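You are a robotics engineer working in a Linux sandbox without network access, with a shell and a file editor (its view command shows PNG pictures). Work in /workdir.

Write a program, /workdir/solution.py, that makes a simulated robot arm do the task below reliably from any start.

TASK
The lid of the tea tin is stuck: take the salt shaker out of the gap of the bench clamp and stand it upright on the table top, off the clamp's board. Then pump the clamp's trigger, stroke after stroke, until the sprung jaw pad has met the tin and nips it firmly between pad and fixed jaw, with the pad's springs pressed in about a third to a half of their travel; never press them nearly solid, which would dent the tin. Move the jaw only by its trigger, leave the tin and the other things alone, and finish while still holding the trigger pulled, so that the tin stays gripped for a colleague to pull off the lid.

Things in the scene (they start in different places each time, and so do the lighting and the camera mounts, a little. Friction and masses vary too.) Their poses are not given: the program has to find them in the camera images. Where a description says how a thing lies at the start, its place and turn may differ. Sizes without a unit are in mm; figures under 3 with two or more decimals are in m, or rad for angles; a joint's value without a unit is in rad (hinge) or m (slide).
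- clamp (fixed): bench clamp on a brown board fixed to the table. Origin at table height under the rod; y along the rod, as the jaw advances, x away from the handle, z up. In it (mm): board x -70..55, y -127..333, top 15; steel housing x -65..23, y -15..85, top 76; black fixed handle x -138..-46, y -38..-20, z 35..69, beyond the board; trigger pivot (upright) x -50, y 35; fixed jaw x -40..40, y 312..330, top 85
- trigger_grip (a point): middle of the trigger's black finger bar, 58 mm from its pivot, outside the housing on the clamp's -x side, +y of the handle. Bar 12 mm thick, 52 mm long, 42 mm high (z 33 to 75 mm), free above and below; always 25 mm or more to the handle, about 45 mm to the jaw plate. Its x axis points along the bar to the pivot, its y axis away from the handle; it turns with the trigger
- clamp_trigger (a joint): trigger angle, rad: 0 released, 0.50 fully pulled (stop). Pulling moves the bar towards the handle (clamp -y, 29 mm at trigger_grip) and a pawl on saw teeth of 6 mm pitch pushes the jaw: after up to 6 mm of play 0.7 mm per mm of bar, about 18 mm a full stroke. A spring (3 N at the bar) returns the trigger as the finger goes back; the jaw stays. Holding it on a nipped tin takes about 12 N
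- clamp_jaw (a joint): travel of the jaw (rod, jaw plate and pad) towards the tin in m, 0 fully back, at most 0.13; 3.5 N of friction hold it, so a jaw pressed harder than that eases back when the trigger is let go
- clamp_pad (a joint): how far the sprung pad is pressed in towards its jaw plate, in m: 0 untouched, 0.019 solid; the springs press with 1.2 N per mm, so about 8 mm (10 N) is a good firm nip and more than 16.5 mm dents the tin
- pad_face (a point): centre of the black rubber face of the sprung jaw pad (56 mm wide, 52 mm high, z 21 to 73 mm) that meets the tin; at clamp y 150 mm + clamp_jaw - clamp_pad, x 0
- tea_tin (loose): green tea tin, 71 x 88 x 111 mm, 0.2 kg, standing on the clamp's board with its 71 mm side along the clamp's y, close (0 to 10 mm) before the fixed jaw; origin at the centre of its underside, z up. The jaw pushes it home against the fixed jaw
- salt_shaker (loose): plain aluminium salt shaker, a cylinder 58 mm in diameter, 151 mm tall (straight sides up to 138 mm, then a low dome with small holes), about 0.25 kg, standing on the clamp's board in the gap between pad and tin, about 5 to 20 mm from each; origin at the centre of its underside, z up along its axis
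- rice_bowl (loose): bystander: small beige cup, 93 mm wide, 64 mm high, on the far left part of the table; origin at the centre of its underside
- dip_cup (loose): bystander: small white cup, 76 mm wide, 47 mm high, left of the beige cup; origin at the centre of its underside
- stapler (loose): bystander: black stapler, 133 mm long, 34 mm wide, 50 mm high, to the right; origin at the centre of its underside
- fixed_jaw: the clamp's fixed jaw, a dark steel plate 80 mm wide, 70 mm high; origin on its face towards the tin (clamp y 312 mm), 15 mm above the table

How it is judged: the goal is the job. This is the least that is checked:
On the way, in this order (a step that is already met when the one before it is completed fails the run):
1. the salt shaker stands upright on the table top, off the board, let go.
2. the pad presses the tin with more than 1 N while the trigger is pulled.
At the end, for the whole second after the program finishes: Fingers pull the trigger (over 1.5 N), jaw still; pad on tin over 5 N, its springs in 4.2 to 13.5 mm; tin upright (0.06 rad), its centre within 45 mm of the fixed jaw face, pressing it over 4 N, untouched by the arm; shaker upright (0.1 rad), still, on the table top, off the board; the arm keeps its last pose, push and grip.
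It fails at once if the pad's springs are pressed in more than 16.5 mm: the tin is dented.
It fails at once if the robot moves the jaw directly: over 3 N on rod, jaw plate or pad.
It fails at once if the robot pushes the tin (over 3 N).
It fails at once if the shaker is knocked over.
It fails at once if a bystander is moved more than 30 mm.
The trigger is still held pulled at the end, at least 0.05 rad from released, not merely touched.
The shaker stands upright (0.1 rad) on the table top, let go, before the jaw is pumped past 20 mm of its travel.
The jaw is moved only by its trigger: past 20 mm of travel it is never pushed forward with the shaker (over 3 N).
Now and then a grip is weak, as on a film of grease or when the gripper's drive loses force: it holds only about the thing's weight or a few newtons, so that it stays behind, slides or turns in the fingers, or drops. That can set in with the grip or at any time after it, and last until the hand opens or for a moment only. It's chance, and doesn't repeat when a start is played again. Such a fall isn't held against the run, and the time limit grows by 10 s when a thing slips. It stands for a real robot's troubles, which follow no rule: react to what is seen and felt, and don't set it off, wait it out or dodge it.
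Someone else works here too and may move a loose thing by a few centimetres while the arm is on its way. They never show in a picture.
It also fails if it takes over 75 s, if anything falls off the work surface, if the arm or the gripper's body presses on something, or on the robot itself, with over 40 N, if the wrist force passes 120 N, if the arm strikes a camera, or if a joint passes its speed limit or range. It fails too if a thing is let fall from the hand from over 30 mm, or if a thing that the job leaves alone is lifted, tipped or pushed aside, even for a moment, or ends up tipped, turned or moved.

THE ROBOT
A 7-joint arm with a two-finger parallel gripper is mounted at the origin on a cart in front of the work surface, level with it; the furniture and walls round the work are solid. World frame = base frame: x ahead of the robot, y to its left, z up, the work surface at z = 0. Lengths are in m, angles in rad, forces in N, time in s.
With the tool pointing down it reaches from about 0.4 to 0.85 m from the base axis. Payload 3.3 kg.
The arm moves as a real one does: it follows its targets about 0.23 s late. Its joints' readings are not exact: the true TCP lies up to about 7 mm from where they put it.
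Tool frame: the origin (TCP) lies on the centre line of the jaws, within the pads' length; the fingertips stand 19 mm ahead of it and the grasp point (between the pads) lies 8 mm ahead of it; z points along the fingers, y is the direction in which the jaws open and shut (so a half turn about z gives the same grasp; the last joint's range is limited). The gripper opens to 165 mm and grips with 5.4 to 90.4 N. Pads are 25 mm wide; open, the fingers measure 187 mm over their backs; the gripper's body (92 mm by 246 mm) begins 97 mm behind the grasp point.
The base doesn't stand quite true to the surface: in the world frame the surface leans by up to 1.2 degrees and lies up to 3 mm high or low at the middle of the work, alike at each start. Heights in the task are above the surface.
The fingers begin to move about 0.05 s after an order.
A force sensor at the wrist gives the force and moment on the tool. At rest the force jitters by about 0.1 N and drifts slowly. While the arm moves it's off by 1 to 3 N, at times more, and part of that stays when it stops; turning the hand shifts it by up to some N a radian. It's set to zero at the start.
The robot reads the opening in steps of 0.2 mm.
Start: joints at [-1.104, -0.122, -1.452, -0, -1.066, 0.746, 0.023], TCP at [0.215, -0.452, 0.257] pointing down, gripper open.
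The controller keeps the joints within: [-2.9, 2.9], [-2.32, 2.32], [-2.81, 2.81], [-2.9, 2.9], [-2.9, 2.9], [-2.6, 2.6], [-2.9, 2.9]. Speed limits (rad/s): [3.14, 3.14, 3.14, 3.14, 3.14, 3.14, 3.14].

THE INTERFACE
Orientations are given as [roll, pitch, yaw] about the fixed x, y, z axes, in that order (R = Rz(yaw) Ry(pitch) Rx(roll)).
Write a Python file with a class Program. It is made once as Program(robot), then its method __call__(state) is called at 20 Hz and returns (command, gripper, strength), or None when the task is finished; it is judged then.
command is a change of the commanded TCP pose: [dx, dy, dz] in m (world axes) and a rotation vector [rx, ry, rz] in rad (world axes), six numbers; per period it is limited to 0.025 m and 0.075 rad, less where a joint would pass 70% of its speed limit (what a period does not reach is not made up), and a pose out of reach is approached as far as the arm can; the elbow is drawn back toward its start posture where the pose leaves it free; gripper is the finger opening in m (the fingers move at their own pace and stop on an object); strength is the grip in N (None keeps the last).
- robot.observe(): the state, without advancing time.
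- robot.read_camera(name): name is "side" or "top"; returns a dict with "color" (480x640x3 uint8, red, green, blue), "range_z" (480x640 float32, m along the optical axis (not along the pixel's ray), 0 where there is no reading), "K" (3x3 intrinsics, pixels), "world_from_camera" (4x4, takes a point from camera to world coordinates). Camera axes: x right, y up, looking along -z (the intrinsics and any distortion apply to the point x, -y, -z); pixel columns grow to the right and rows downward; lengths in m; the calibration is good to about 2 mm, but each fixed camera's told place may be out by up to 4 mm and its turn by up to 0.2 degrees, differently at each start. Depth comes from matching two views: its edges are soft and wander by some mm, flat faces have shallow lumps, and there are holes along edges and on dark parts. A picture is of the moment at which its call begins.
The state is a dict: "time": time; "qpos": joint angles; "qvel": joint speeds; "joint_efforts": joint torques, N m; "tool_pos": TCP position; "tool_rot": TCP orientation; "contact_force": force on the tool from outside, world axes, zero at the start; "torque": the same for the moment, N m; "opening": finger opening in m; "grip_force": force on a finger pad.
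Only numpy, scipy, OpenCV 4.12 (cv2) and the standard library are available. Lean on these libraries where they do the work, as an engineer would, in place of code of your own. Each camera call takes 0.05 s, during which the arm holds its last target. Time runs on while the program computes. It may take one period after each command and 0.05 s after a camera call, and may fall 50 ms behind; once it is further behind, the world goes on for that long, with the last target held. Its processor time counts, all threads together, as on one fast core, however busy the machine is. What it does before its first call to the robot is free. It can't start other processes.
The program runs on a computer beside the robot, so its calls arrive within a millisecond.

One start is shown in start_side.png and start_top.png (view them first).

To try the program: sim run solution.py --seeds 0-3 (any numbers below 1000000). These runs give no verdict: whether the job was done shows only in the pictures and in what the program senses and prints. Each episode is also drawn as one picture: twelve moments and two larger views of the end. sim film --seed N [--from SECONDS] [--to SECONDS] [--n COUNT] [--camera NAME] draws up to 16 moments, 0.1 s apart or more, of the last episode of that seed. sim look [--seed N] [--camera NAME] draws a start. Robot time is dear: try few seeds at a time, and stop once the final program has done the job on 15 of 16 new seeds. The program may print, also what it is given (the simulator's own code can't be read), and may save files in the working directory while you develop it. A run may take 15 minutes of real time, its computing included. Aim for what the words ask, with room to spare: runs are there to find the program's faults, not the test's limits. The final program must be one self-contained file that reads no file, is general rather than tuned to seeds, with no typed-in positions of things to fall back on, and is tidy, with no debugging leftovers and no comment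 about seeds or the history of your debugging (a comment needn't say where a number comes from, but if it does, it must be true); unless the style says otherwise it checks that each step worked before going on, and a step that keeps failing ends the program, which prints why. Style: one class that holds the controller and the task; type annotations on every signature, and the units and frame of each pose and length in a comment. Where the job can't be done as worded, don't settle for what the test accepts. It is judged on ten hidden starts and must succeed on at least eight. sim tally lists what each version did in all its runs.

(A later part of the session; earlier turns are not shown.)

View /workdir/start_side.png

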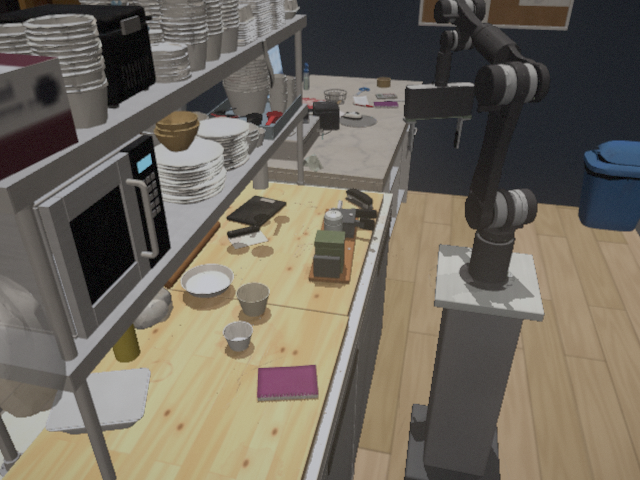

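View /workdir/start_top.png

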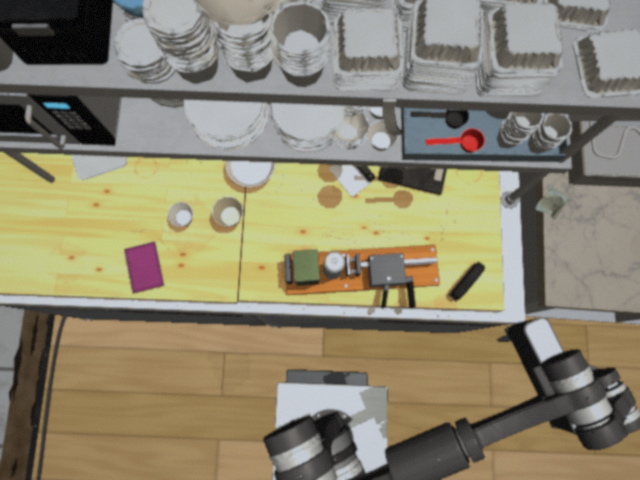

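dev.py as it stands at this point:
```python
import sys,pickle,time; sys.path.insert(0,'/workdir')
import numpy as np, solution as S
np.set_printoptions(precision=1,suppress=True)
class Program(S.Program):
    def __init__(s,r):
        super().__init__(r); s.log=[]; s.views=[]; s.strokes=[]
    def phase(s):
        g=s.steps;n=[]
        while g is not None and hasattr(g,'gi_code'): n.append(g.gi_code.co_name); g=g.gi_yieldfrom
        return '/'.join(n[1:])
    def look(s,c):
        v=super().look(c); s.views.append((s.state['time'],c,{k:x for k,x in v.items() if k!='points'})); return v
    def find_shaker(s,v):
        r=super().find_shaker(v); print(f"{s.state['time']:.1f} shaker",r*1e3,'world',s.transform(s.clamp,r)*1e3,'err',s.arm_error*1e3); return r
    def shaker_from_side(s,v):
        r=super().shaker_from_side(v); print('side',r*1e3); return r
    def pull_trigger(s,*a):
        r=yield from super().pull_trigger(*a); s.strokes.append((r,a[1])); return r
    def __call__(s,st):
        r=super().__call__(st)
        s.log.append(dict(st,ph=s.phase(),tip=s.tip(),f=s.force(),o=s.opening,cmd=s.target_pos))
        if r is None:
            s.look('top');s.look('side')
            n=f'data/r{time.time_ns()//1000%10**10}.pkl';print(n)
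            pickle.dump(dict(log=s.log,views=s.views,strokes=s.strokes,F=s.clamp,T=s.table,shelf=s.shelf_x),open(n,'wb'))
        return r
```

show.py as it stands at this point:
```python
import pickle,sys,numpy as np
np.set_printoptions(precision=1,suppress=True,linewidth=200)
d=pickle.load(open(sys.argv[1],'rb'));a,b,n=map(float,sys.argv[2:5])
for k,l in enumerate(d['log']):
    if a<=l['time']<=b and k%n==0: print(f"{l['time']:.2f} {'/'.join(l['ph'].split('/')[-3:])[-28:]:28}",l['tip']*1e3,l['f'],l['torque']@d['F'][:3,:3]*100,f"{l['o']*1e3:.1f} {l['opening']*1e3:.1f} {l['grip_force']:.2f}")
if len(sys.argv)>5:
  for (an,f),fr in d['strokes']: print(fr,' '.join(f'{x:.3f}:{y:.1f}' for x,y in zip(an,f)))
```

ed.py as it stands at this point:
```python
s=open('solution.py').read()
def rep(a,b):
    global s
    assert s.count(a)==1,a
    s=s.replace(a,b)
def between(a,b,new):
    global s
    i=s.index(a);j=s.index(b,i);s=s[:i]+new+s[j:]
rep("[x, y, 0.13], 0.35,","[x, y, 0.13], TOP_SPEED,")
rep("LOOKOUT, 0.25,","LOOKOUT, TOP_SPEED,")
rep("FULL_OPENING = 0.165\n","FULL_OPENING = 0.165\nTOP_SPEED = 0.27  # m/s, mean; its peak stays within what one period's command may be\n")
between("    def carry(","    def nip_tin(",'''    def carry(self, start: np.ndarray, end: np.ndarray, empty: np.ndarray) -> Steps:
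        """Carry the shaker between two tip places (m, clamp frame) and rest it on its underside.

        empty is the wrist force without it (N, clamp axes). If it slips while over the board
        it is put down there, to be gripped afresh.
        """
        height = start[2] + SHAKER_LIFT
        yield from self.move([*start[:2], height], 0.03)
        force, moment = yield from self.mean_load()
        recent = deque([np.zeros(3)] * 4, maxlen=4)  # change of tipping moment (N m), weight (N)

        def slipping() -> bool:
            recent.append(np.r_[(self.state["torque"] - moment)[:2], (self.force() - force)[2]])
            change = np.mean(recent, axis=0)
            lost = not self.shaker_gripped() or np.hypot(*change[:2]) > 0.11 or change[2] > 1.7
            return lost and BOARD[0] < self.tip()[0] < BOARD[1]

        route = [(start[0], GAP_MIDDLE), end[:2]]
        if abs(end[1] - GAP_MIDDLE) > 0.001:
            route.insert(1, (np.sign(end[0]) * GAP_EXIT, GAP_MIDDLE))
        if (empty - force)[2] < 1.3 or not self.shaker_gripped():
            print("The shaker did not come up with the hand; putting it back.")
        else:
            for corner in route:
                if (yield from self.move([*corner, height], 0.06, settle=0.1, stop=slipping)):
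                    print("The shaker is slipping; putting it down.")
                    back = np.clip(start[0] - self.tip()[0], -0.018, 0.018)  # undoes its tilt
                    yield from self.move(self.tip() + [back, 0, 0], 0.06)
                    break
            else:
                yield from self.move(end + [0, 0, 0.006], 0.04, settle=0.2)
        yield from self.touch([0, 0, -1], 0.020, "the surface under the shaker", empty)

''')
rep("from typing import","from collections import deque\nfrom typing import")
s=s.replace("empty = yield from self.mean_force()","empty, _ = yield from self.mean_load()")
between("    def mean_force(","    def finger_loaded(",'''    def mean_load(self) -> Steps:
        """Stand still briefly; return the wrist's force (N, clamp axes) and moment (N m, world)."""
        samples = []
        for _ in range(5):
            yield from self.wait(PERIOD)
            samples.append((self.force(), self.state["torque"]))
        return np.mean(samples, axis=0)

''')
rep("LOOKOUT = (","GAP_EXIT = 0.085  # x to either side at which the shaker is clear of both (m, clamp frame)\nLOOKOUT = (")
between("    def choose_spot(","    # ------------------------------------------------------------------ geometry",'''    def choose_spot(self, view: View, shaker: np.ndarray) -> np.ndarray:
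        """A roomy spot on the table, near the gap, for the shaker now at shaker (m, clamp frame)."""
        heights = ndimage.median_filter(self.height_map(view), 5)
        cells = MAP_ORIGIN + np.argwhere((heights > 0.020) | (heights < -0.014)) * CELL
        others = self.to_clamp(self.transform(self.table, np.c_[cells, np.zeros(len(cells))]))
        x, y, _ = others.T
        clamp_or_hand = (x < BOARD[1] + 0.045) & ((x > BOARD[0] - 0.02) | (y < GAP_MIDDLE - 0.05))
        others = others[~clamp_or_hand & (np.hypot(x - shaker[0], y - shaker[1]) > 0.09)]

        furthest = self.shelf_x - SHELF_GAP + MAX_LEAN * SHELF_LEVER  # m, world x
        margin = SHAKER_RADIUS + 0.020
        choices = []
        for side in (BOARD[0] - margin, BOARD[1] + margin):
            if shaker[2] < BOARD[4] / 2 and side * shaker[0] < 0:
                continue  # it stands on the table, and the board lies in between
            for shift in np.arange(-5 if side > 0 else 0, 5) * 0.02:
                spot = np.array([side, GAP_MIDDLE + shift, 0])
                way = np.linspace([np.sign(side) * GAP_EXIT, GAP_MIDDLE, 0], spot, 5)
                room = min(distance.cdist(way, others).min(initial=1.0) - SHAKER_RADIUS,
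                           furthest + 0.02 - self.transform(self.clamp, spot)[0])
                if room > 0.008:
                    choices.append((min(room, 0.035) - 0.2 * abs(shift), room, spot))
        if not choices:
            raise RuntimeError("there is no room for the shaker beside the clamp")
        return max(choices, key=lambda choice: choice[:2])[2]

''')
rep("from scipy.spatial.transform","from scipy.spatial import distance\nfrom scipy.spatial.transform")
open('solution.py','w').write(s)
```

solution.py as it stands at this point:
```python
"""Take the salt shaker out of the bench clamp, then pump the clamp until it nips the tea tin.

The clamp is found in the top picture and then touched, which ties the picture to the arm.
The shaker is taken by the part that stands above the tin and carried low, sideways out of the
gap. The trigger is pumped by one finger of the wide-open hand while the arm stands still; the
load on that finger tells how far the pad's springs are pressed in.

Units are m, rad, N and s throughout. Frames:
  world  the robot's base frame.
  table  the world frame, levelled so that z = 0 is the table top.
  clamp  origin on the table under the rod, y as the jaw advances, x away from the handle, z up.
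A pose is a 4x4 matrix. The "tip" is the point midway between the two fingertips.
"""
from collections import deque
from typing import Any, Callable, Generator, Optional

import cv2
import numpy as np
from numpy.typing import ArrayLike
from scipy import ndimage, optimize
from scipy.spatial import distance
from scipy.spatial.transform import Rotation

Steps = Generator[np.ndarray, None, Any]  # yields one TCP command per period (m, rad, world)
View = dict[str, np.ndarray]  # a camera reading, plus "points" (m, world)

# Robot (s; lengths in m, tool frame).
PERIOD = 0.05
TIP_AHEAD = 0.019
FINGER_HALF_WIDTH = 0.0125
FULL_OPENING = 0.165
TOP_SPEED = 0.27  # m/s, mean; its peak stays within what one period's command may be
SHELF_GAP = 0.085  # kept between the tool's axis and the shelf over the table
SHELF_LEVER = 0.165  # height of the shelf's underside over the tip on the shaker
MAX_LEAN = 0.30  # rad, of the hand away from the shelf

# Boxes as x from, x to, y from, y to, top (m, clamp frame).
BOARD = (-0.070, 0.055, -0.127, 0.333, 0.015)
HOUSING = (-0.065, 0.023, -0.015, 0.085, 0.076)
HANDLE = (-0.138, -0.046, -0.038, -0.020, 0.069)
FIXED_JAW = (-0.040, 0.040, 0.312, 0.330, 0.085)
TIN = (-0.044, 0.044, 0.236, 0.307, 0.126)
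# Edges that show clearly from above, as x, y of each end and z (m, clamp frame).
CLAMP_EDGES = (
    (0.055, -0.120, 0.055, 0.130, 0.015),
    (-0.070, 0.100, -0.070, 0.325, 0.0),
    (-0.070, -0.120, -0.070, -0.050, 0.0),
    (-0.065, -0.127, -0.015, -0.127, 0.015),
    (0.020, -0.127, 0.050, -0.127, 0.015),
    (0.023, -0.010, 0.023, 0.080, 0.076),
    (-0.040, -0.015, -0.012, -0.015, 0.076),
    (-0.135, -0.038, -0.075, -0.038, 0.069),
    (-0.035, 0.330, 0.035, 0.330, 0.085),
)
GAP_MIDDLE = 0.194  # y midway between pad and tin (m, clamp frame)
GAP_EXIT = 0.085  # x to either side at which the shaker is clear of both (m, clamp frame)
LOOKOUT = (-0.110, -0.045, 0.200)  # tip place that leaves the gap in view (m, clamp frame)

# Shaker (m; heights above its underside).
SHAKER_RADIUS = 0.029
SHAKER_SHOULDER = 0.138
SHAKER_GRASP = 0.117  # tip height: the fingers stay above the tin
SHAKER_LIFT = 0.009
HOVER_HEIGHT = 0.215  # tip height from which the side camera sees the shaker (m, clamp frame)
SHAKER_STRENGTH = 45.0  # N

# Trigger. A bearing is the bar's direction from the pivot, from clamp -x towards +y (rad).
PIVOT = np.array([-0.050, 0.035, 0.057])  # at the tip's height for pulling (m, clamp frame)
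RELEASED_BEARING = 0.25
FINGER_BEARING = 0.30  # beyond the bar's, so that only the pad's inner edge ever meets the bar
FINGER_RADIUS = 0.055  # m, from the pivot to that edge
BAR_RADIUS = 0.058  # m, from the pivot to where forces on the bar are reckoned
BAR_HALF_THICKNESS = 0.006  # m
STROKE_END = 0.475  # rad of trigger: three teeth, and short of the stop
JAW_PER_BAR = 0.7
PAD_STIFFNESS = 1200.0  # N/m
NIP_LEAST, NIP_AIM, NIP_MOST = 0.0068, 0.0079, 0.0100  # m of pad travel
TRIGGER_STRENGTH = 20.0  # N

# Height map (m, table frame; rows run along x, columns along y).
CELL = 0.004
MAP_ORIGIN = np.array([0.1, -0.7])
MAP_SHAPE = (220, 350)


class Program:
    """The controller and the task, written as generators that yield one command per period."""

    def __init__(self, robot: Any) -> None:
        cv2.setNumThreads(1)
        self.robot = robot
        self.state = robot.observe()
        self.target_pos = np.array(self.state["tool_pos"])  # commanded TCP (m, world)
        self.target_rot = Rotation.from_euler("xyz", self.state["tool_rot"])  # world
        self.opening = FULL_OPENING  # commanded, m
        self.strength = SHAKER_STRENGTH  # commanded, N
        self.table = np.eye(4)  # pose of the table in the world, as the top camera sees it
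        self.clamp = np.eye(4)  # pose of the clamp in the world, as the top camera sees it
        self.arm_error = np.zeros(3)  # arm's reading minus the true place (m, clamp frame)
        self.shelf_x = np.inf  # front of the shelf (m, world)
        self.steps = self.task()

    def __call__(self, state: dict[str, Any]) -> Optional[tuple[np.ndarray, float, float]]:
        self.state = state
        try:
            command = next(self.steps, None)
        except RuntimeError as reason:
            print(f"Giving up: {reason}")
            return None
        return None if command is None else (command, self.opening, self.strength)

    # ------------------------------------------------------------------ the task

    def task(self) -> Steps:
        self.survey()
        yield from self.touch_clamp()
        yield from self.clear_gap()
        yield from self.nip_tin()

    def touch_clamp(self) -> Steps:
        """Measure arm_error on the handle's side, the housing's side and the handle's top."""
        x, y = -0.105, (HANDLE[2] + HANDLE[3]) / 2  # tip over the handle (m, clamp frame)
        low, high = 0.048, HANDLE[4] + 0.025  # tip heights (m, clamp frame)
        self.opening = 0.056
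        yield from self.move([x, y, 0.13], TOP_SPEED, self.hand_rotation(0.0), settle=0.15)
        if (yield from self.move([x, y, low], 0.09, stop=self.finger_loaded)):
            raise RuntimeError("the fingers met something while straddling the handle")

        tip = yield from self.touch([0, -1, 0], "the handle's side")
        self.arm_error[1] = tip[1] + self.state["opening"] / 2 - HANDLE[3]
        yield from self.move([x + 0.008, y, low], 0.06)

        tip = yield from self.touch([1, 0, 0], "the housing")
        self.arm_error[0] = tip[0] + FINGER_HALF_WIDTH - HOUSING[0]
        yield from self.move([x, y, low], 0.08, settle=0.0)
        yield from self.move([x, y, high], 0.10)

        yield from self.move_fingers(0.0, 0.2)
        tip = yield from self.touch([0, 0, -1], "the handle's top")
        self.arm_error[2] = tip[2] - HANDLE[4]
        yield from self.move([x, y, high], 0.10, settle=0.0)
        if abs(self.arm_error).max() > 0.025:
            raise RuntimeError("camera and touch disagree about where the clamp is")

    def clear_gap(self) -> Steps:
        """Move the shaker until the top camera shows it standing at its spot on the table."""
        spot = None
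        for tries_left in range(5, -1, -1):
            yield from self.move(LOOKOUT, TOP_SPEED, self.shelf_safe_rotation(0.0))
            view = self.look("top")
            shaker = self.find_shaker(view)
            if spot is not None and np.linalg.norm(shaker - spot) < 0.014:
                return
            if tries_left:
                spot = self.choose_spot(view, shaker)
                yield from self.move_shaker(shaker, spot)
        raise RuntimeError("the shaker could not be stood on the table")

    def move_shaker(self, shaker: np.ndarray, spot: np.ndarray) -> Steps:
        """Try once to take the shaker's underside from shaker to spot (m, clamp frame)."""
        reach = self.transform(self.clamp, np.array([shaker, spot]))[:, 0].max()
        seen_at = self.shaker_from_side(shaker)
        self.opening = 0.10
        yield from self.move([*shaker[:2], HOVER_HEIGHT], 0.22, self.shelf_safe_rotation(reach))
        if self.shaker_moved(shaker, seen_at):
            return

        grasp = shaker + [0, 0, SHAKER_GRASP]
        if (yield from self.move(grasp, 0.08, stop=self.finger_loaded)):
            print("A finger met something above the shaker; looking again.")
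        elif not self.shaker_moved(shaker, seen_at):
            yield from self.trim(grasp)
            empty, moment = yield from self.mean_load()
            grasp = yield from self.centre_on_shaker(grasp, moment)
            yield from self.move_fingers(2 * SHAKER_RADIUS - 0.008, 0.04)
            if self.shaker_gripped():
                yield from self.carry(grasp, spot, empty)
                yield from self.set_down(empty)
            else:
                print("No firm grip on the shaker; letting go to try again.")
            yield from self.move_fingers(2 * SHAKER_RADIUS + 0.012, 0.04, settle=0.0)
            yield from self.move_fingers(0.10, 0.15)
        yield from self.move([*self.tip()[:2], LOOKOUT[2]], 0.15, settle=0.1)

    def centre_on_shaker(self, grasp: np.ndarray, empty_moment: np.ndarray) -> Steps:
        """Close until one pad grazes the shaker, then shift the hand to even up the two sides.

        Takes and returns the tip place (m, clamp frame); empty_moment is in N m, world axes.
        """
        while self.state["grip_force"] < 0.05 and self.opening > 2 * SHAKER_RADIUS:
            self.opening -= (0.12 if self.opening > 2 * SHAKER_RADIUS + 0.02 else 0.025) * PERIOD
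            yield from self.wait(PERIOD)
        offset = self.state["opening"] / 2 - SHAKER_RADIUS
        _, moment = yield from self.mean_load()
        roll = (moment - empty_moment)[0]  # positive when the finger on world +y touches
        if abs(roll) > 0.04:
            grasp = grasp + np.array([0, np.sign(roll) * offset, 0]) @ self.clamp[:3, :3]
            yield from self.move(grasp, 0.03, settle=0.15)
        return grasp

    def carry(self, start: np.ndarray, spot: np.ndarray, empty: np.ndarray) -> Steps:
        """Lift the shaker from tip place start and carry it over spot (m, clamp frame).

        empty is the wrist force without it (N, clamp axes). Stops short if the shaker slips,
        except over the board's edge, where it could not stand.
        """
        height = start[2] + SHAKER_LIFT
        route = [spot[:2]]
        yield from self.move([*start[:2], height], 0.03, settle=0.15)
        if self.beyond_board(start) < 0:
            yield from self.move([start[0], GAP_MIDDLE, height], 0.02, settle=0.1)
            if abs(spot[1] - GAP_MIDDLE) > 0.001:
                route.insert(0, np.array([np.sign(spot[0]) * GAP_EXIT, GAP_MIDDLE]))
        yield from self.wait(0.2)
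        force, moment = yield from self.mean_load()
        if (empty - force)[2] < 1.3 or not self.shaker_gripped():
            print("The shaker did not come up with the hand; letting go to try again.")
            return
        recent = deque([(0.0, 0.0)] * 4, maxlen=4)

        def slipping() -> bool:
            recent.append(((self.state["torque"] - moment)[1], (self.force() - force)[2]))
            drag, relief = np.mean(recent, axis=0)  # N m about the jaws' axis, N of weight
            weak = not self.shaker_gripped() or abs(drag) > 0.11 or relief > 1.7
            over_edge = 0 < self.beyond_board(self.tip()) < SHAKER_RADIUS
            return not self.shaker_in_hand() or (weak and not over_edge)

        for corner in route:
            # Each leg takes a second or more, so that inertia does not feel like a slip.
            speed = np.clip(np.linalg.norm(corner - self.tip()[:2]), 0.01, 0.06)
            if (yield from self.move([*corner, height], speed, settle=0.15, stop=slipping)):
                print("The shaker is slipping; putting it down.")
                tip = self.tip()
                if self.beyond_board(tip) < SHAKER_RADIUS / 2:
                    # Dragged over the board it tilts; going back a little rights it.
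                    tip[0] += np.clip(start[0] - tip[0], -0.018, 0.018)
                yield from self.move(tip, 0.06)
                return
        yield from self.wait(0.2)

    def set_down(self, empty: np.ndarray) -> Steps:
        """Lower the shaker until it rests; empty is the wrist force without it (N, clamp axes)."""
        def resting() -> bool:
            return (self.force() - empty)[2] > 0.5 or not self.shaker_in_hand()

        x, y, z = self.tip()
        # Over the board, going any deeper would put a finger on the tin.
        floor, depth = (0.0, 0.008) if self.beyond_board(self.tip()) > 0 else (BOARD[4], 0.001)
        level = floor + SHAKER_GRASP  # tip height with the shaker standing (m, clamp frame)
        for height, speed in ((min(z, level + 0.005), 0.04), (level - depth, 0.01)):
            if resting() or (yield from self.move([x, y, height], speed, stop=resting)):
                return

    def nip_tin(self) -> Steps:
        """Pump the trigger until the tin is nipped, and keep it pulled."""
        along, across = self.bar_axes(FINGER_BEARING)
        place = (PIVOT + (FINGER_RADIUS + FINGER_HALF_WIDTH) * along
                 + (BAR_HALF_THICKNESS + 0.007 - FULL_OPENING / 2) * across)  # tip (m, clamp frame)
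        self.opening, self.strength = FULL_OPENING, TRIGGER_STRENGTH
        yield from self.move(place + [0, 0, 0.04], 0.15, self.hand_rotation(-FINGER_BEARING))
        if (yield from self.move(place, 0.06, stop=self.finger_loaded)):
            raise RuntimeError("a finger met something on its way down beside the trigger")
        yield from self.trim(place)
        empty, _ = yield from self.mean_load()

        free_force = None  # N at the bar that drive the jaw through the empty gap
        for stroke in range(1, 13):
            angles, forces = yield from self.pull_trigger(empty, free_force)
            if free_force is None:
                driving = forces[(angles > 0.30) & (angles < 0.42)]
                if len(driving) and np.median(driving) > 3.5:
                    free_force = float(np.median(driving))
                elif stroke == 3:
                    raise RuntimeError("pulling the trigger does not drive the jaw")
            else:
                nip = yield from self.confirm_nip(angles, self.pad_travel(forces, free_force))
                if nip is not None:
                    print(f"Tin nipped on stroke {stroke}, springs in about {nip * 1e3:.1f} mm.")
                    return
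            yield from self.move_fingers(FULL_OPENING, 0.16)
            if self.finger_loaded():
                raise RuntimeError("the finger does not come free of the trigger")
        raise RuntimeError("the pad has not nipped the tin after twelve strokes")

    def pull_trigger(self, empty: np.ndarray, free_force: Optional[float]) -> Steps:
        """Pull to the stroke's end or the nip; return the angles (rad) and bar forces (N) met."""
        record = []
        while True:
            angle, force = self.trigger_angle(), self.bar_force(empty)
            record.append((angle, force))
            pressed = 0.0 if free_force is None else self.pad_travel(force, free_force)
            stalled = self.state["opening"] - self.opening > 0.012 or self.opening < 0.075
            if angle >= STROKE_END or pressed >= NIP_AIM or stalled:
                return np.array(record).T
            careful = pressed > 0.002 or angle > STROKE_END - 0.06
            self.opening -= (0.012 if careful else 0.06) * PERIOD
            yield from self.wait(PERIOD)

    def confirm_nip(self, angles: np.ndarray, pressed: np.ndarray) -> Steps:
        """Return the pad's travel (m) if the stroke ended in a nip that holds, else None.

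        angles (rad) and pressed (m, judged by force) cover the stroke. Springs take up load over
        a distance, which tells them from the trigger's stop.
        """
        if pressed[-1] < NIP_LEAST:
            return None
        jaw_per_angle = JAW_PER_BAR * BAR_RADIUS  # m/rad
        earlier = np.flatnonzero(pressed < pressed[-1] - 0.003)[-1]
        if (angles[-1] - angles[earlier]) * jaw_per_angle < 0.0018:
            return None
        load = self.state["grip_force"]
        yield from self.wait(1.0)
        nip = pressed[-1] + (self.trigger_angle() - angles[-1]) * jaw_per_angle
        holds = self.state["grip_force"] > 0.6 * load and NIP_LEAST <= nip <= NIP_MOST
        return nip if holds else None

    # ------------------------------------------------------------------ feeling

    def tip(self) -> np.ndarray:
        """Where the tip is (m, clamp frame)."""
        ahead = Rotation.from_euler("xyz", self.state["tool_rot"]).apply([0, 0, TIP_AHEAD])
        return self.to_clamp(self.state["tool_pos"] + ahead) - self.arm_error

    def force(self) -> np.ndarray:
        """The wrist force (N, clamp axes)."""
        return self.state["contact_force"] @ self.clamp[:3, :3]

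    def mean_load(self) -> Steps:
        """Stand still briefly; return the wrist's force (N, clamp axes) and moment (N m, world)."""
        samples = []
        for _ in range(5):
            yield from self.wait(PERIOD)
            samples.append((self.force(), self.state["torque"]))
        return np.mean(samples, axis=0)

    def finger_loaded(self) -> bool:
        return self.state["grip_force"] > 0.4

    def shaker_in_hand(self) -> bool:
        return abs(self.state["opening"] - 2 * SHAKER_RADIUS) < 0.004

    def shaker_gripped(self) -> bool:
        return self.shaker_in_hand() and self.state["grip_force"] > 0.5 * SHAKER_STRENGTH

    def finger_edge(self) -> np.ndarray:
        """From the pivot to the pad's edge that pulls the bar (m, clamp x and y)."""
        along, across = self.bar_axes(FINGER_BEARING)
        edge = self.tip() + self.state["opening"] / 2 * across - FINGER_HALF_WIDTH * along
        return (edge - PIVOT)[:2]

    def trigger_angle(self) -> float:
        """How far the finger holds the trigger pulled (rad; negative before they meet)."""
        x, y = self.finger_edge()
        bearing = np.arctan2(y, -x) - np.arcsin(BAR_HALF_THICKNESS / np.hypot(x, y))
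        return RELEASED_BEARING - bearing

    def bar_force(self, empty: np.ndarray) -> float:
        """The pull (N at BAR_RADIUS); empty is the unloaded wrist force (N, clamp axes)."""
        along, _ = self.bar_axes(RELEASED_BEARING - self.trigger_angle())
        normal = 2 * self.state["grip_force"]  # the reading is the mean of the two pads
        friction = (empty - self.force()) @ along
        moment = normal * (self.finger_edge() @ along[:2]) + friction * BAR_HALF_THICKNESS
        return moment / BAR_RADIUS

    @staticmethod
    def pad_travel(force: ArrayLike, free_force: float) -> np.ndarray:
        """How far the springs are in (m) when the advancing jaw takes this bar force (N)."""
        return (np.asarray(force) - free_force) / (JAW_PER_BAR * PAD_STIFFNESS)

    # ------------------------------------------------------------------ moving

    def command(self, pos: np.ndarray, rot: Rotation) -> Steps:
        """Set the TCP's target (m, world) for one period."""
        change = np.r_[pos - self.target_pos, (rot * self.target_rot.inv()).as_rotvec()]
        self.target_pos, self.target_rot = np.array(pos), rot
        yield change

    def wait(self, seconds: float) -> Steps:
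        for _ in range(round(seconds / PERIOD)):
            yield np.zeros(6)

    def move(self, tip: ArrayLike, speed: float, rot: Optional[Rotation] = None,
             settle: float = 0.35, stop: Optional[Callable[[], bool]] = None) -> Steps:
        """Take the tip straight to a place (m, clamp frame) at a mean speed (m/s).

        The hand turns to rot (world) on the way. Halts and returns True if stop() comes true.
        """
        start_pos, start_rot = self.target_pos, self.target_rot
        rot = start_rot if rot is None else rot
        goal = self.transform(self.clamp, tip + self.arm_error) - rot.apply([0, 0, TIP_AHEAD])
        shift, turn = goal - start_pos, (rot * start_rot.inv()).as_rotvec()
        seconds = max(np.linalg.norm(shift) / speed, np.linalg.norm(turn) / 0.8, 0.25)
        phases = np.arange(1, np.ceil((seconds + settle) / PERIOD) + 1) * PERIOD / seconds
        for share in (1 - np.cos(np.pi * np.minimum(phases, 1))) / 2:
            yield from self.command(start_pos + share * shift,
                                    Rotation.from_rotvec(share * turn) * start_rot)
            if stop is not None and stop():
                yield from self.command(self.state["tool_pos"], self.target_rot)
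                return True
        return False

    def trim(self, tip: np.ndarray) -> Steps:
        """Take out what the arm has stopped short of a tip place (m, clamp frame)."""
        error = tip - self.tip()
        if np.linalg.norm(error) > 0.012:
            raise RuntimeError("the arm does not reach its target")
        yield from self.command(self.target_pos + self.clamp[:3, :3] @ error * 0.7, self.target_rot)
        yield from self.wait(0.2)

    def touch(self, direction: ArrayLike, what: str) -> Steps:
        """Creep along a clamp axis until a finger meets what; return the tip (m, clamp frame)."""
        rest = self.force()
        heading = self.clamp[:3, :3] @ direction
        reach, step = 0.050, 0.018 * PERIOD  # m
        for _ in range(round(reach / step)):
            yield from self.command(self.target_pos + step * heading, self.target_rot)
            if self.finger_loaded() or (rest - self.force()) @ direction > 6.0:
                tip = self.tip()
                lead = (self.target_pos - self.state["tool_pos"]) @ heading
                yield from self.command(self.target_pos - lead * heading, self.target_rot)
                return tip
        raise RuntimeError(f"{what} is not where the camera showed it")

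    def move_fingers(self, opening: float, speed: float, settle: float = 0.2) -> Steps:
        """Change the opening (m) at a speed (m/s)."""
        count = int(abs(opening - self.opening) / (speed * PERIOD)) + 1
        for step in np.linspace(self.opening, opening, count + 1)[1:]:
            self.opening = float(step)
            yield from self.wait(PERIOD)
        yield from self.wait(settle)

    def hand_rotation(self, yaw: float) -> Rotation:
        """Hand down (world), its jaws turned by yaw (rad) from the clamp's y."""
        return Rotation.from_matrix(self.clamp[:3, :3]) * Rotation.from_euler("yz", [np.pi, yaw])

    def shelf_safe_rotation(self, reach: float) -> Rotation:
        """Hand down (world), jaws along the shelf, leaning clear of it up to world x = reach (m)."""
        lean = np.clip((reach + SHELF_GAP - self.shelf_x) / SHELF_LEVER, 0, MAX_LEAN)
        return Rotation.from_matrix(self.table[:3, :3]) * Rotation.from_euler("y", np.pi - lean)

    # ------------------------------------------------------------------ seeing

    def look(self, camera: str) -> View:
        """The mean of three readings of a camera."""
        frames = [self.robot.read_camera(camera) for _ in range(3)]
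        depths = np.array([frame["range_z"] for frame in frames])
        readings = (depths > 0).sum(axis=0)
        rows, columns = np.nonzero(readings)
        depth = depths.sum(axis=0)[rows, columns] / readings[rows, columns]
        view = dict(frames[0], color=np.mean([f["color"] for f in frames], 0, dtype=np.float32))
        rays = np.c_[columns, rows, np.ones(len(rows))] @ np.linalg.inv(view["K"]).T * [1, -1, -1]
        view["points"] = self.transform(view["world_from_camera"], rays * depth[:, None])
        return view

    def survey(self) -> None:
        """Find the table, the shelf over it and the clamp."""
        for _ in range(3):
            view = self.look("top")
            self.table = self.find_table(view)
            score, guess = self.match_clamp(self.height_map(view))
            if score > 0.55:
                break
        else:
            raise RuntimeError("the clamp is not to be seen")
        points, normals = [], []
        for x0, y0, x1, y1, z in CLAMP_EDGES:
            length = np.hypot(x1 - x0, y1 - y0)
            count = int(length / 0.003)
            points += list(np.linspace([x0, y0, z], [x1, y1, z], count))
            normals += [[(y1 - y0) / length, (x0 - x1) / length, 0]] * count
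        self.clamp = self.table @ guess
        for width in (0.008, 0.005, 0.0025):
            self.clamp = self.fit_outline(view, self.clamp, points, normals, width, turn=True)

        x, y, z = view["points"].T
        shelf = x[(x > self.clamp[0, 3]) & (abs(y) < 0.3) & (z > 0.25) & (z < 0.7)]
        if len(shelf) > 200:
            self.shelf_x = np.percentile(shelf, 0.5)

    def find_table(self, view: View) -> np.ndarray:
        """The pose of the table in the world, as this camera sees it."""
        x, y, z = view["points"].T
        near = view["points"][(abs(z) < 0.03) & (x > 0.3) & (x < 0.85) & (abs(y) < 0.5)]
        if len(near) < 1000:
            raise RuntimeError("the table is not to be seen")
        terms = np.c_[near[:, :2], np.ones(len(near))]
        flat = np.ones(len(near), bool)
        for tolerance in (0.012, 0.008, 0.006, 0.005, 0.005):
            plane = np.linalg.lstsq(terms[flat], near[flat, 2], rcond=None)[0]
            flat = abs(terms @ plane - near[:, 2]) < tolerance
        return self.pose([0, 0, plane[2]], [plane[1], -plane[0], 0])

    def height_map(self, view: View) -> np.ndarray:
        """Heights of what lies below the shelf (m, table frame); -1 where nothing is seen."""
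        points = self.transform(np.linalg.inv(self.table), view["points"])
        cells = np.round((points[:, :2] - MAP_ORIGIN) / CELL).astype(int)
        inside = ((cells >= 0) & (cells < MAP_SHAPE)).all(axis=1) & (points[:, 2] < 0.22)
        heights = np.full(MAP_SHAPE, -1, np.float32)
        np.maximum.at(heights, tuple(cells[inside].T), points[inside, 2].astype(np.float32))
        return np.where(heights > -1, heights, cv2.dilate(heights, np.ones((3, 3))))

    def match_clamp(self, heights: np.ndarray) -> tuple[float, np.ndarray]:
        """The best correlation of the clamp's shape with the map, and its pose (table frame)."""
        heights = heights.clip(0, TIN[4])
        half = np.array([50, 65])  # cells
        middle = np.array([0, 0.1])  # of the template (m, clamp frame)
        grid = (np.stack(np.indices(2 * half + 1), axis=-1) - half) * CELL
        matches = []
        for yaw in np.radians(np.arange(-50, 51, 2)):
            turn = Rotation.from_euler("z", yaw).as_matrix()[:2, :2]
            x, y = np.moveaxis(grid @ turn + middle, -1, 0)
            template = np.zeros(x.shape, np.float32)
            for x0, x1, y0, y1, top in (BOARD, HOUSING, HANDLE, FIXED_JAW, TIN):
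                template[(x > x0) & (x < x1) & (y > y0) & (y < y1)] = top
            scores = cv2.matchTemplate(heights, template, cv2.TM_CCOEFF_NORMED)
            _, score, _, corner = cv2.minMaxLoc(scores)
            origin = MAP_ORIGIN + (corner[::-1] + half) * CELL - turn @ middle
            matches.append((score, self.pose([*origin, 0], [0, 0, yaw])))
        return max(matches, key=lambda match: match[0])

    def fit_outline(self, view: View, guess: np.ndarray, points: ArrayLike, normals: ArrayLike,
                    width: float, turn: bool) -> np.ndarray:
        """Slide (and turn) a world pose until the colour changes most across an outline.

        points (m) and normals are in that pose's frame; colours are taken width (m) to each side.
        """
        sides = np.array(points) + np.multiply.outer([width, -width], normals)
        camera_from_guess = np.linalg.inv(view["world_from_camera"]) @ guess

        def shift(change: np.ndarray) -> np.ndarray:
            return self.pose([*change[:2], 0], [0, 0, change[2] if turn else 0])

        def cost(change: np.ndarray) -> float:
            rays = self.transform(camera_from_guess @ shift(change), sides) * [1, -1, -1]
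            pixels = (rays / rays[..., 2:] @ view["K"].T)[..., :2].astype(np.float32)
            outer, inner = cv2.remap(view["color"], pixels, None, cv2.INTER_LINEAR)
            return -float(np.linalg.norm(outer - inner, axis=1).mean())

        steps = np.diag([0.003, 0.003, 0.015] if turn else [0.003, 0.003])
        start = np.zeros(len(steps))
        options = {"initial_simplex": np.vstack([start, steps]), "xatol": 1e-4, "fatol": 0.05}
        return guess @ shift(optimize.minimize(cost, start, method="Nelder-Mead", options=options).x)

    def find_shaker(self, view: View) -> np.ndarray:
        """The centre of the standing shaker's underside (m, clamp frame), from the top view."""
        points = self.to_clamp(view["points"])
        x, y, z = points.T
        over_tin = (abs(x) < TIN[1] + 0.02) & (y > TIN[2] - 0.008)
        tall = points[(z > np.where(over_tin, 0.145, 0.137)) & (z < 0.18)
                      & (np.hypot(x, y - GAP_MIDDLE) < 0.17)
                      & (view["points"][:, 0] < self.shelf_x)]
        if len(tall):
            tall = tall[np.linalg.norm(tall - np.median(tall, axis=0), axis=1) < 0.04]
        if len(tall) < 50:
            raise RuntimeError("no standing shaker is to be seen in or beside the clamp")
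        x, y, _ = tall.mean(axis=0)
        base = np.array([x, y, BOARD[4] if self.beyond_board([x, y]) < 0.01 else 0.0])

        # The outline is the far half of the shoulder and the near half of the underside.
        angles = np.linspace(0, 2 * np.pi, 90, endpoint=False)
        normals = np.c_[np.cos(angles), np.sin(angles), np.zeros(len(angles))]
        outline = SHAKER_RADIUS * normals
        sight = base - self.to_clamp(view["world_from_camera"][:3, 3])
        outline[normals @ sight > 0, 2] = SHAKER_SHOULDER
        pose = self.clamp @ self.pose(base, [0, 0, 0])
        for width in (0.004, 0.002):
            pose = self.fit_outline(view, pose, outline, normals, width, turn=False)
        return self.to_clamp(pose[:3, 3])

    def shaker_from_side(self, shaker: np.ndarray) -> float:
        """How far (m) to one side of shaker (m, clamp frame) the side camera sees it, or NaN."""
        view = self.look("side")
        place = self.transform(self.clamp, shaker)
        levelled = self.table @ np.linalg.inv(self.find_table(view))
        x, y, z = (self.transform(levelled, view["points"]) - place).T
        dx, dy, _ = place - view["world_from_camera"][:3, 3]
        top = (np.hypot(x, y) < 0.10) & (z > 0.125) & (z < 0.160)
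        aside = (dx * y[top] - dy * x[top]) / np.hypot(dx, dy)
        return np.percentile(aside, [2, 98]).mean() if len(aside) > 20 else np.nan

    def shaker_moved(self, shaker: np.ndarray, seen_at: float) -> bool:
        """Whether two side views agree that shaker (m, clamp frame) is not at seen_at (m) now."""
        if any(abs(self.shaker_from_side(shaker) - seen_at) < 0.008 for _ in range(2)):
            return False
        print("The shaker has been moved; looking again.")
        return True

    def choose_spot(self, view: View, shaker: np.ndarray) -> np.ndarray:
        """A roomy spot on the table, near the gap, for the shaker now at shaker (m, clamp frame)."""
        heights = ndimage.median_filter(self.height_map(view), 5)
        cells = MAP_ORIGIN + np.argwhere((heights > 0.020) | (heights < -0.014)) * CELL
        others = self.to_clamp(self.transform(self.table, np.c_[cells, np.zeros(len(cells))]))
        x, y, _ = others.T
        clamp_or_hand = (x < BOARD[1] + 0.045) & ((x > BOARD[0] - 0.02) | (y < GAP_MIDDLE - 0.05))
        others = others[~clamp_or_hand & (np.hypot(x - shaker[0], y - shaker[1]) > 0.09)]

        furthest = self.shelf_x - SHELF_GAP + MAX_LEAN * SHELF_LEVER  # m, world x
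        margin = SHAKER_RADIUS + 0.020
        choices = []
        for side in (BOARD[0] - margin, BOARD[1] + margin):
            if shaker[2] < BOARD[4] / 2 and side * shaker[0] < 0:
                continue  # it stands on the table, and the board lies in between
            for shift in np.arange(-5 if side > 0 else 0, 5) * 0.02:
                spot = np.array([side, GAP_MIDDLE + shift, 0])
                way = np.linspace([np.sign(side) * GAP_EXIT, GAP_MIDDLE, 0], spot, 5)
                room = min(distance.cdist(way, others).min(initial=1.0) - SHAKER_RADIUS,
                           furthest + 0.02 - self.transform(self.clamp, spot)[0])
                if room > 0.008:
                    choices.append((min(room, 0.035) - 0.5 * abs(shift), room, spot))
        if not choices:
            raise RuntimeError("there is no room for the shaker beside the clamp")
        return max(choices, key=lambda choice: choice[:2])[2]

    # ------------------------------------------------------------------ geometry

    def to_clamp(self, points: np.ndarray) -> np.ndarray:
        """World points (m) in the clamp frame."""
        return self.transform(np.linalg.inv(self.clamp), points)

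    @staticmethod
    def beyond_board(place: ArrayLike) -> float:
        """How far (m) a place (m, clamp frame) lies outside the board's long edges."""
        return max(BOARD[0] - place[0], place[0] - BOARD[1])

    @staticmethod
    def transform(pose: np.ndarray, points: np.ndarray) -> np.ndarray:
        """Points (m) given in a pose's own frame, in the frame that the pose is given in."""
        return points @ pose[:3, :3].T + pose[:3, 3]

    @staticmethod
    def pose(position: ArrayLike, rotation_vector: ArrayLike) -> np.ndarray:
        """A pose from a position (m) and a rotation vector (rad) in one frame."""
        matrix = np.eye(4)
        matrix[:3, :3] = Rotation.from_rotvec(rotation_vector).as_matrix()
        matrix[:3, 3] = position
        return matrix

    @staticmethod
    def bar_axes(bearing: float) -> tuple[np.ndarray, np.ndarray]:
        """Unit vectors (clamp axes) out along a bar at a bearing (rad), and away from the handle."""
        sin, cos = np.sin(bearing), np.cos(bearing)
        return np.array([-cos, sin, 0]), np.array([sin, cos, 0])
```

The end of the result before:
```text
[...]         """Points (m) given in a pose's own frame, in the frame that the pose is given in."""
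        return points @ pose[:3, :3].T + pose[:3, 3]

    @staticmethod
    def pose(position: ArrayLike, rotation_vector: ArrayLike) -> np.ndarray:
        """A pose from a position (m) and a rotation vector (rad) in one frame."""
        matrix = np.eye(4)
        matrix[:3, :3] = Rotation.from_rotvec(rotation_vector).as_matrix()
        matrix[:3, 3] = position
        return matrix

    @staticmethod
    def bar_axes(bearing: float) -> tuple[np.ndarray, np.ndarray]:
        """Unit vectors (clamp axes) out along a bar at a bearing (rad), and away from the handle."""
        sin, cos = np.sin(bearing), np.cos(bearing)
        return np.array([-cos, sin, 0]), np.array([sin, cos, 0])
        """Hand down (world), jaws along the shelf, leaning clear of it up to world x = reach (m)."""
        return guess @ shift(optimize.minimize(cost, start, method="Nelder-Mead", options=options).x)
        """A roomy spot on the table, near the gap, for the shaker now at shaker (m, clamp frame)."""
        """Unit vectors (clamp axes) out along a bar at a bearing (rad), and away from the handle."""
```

```bash
cd /workdir; python3 - <<'E'
exec(open('ed.py').read().split('rep("[x, y')[0])
rep("""            grasp = grasp + np.array([0, np.sign(roll) * offset, 0]) @ self.clamp[:3, :3]
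            yield from self.move(grasp, 0.03, settle=0.15)
        return grasp
""","""            shift = np.array([0, np.sign(roll) * offset, 0])  # m, world
            yield from self.command(self.target_pos + shift, self.target_rot)
            yield from self.wait(0.3)
            return grasp + shift @ self.clamp[:3, :3]
        return grasp
""")
rep("[2] > 0.5 or","[2] > 1.0 or")
rep("""        along, _ = self.bar_axes(RELEASED_BEARING - self.trigger_angle())
        normal = 2 * self.state["grip_force"]  # the reading is the mean of the two pads
        friction = (empty - self.force()) @ along
        moment = normal * (self.finger_edge() @ along[:2]) + friction * BAR_HALF_THICKNESS
""","""        along, across = self.bar_axes(RELEASED_BEARING - self.trigger_angle())
        wrist = self.force() - empty
        # The grip force is the mean of the two pads; the noisier wrist reading backs it up.
        normal = max(2 * self.state["grip_force"], wrist @ across - 1.5)
        moment = normal * (self.finger_edge() @ along[:2]) - wrist @ along * BAR_HALF_THICKNESS
""")
rep("leaning clear of it up to world x = reach (m).","leaning clear of it at world x = reach (m).")
rep("""        return guess @ shift(optimize.minimize(cost, start, method="Nelder-Mead", options=options).x)
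""","""        best = optimize.minimize(cost, start, method="Nelder-Mead", options=options)
        return guess @ shift(best.x)
""")
rep("A roomy spot on the table, near the gap, for","A roomy spot on the table by the gap for")
rep("out along a bar at a bearing (rad), and away from the handle.","out along a bar at a bearing (rad) and away from handle.")
rep("# Robot (s; lengths in m, tool frame).\nPERIOD = 0.05\n","# Robot (lengths in m, tool frame).\nPERIOD = 0.05  # s\n")
rep("# kept between the tool's axis and the shelf over the table","# kept between the tool's axis and the shelf over the table (m, world x)")
rep("over the tip on the shaker\n","over the tip on the shaker (m, world z)\n")
rep("three teeth, and short of the stop","about three teeth, and short of the stop")
rep("# Boxes as x from,","# The clamp's shape, as boxes: x from,")
open('solution.py','w').write(s)
E
awk 'length>100' solution.py; sim run dev.py --seeds 23,3,40,41 | grep -v drawn | tee out5.txt; python3 chk.py out5.txt; f=$(grep -o 'data/r.*pkl' out5.txt | head -1); python3 show.py $f 16.5 24 4
```

```text
seed 23: ran (44.69 s, 0.19 s of it while the program computed)
  peaks (forces smoothed over 0.04 s; joint_speed as a share of its limit): {'wrist_N': 17.89, 'joint_speed': 0.38}
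  printed:
    11.7 shaker [ -9.5 190.8  15. ] world [574.7  94.3  27. ] err [ 4.1  3.  -6.4]
    side -3.0759834145479767
    side 0.33649918146267177
    side -3.7906507393542026
    25.9 shaker [-115.6  189.3   -0. ] world [471.7 118.9  10.3] err [ 4.1  3.  -6.4]
    Tin nipped on stroke 6, springs in about 8.1 mm.
    data/r9969942684.pkl
seed 3: ran (54.64 s, 0.19 s of it while the program computed)
  peaks (forces smoothed over 0.04 s; joint_speed as a share of its limit): {'wrist_N': 16.36, 'joint_speed': 0.28}
  printed:
    12.1 shaker [ -7.9 185.6  15. ] world [533.   21.9  20.3] err [ 7.2  1.3 -2.3]
    side -1.3377087906173928
    side -1.2503878188064015
    side -3.2371772285317584
    No firm grip on the shaker; letting go to try again.
    20.9 shaker [ -7.9 185.3  15. ] world [533.1  21.6  20.3] err [ 7.2  1.3 -2.3]
    side 0.6281104643360378
    side -2.7688454713387274
    side -4.129293227652203
    35.3 shaker [102.8 189.9   0. ] world [634.3  67.4   7.1] err [ 7.2  1.3 -2.3]
    Tin nipped on stroke 6, springs in about 8.2 mm.
    data/r9986093041.pkl
seed 40: ran (43.01 s, 0.16 s of it while the program computed)
  peaks (forces smoothed over 0.04 s; joint_speed as a share of its limit): {'wrist_N': 17.73, 'joint_speed': 0.34}
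  printed:
    10.4 shaker [-12.3 195.4  15. ] world [559.6  64.4   7.5] err [ 7.   9.1 11.7]
    side 1.226955959814896
    side -0.33638118331775524
    side 3.3512270162991116
    24.7 shaker [-119.2  191.5    0. ] world [454.   80.7  -8.9] err [ 7.   9.1 11.7]
    Tin nipped on stroke 6, springs in about 8.3 mm.
    data/r9982072935.pkl
seed 41: ran (47.73 s, 0.18 s of it while the program computed)
  peaks (forces smoothed over 0.04 s; joint_speed as a share of its limit): {'wrist_N': 16.25, 'joint_speed': 0.29}
  printed:
    11.2 shaker [-19.4 193.6  15. ] world [516.6  37.2  12.7] err [7.3 1.  6.2]
    side -3.6629469543458897
    side -3.3460775118406056
    side -3.692042120837593
    26.0 shaker [101.9 186.2   0. ] world [636.2  14.9  -0.9] err [7.3 1.  6.2]
    Tin nipped on stroke 7, springs in about 8.2 mm.
    data/r9971456667.pkl
4 run
23 pad by camera 6.2 dFz 0.90 dT 0.043 angle 0.26 force 12.5
3 pad by camera 8.6 dFz 1.24 dT 0.062 angle 0.26 force 12.6
40 pad by camera 7.6 dFz 0.90 dT 0.050 angle 0.26 force 12.6
41 pad by camera 7.2 dFz 0.58 dT 0.039 angle 0.26 force 12.6
16.54 tre_on_shaker/mean_load/wait [ -9.5 190.8 131.8] [-1.6  1.2  0.4] [11.5  6.5 -4.2] 64.7 64.9 0.27
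16.74 shaker/centre_on_shaker/wait [ -9.5 190.9 131.8] [-1.8  1.3  0.4] [14.6  8.8 -4.2] 64.7 64.7 0.33
16.94 shaker/centre_on_shaker/wait [-10.7 193.1 131.1] [-2.1  0.7  0.1] [-1.5  2.1 -4.3] 64.7 64.7 0.00
17.14 ove_shaker/move_fingers/wait [-11.3 194.3 130.8] [-1.7  0.7  0.2] [-3.7  1.5 -5.5] 59.2 63.6 0.00
17.34 ove_shaker/move_fingers/wait [-11.4 194.3 130.9] [-1.4  0.8 -1.1] [-7.3 -2.9 -3.9] 51.8 57.1 44.85
17.54 ove_shaker/move_fingers/wait [-11.4 194.4 130.9] [-1.6  0.7 -3. ] [ 0.1  1.9 -5.4] 50.0 57.1 44.81
17.74 carry/move/command           [-11.1 194.5 131.3] [-1.5  0.6 -3. ] [-1.8  2.4 -6.3] 50.0 57.1 44.81
17.94 carry/move/command           [-11.3 194.5 133.6] [-0.9  0.8 -2.8] [-2.8  2.7 -4.9] 50.0 57.1 44.81
18.14 carry/move/command           [-11.3 194.6 139. ] [-1.3  1.1 -3.1] [-1.6  1.1 -5.6] 50.0 57.1 44.81
18.34 carry/move/command           [-11.3 194.5 141.4] [-2.1  0.7 -3. ] [-1.1  2.1 -6. ] 50.0 57.1 44.81
18.54 move_shaker/carry/wait       [-11.4 194.2 142.1] [-1.4  1.  -3.1] [-2.4  2.2 -4.5] 50.0 57.1 44.81
18.74 carry/mean_load/wait         [-11.2 193.7 142.3] [-1.8  0.7 -2.9] [-0.8  2.2 -7.2] 50.0 57.1 44.81
18.94 carry/move/command           [-11.1 193.5 142.4] [-1.7  0.9 -3. ] [-1.5  1.3 -5.7] 50.0 57.1 44.81
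19.14 carry/move/command           [-11.2 193.4 142.7] [-1.1  0.4 -3.4] [-2.4  3.2 -5.4] 50.0 57.1 44.81
19.34 carry/move/command           [-12.5 193.5 143.8] [-1.2  0.8 -3.1] [  1.5 -10.   -4.5] 50.0 57.1 44.81
19.54 carry/move/command           [-23.2 193.2 142.8] [-1.2  1.  -2.5] [-0.9  2.3 -5.8] 50.0 57.1 44.81
19.74 carry/move/command           [-37.5 193.6 142.5] [-2.3  0.9 -3.4] [-2.8  0.3 -5.5] 50.0 57.1 44.81
19.94 carry/move/command           [-54.8 193.8 142.5] [-0.9  1.2 -2.4] [-1.   2.4 -3.6] 50.0 57.1 44.81
20.14 carry/move/command           [-73.3 193.9 142.4] [-3.   1.9 -3.1] [-3.1  2.5 -4.6] 50.0 57.1 44.81
20.34 carry/move/command           [-91.3 193.3 142.4] [-0.9  0.  -3.4] [-1.7  3.5 -4.5] 50.0 57.1 44.81
20.54 carry/move/command           [-105.4  193.3  142.4] [-1.4  0.7 -1.6] [-0.9  3.3 -4.5] 50.0 57.1 44.81
20.74 carry/move/command           [-114.8  193.4  142.3] [-1.7  1.6 -3.5] [-1.7  5.2 -4.9] 50.0 57.1 44.81
20.94 move_shaker/carry/wait       [-118.6  193.4  142.2] [-1.7  1.  -2.6] [-3.2  5.  -5. ] 50.0 57.1 44.81
21.14 set_down/move/command        [-119.4  193.4  142.2] [-1.6  0.7 -2.8] [-2.   2.8 -4.4] 50.0 57.1 44.81
21.34 set_down/move/command        [-119.7  193.3  141.5] [-1.4  0.7 -2.1] [-3.4  3.5 -4.6] 50.0 57.1 44.81
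21.54 set_down/move/command        [-120.4  192.9  135.2] [-1.2 -0.2 -3.6] [-2.9  5.  -4.1] 50.0 57.1 44.81
21.74 set_down/move/command        [-120.3  192.9  127.1] [-1.8  0.7 -3.1] [-5.1  3.  -3.6] 50.0 57.1 44.81
21.94 set_down/move/command        [-120.1  192.9  124.2] [-1.3  0.4 -3. ] [-3.   3.  -3.7] 50.0 57.1 44.81
22.14 set_down/move/command        [-120.1  192.9  123.5] [-1.7  0.8 -2.6] [-4.2  4.2 -4.3] 50.0 57.1 44.81
22.34 set_down/move/command        [-120.   192.9  122.8] [-1.4  1.1 -2.8] [-1.4  2.6 -5.2] 50.0 57.1 44.81
22.54 set_down/move/command        [-120.1  192.9  121. ] [-2.1  0.6 -2.7] [-0.6  2.9 -4.9] 50.0 57.1 44.81
22.74 set_down/move/command        [-120.1  192.9  118.4] [-1.8  0.9 -2.7] [-2.4  3.6 -3.8] 50.0 57.1 44.81
22.94 set_down/move/command        [-119.7  192.9  116. ] [-1.7  0.4  4. ] [-13.7  20.7  -5. ] 50.0 57.1 44.84
23.14 ove_shaker/move_fingers/wait [-119.6  192.9  116. ] [-3.1 -0.2  8.6] [-22.8  40.5  -5.8] 57.3 57.1 44.87
23.34 ove_shaker/move_fingers/wait [-119.5  193.   115.9] [-0.9  0.6  1.2] [-3.  -0.4 -4.9] 64.5 60.1 0.00
23.54 ove_shaker/move_fingers/wait [-120.   192.8  115.9] [-1.8  1.3 -0. ] [-2.5  3.2 -5.7] 76.0 67.1 0.00
23.74 ove_shaker/move_fingers/wait [-120.7  192.3  116.3] [-1.5  0.9 -0.2] [-2.6  2.4 -4.4] 100.0 84.3 0.00
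23.94 ove_shaker/move_fingers/wait [-120.7  192.1  116.6] [-1.5  0.7 -0.1] [-2.6  1.3 -5.4] 100.0 99.5 0.00
```

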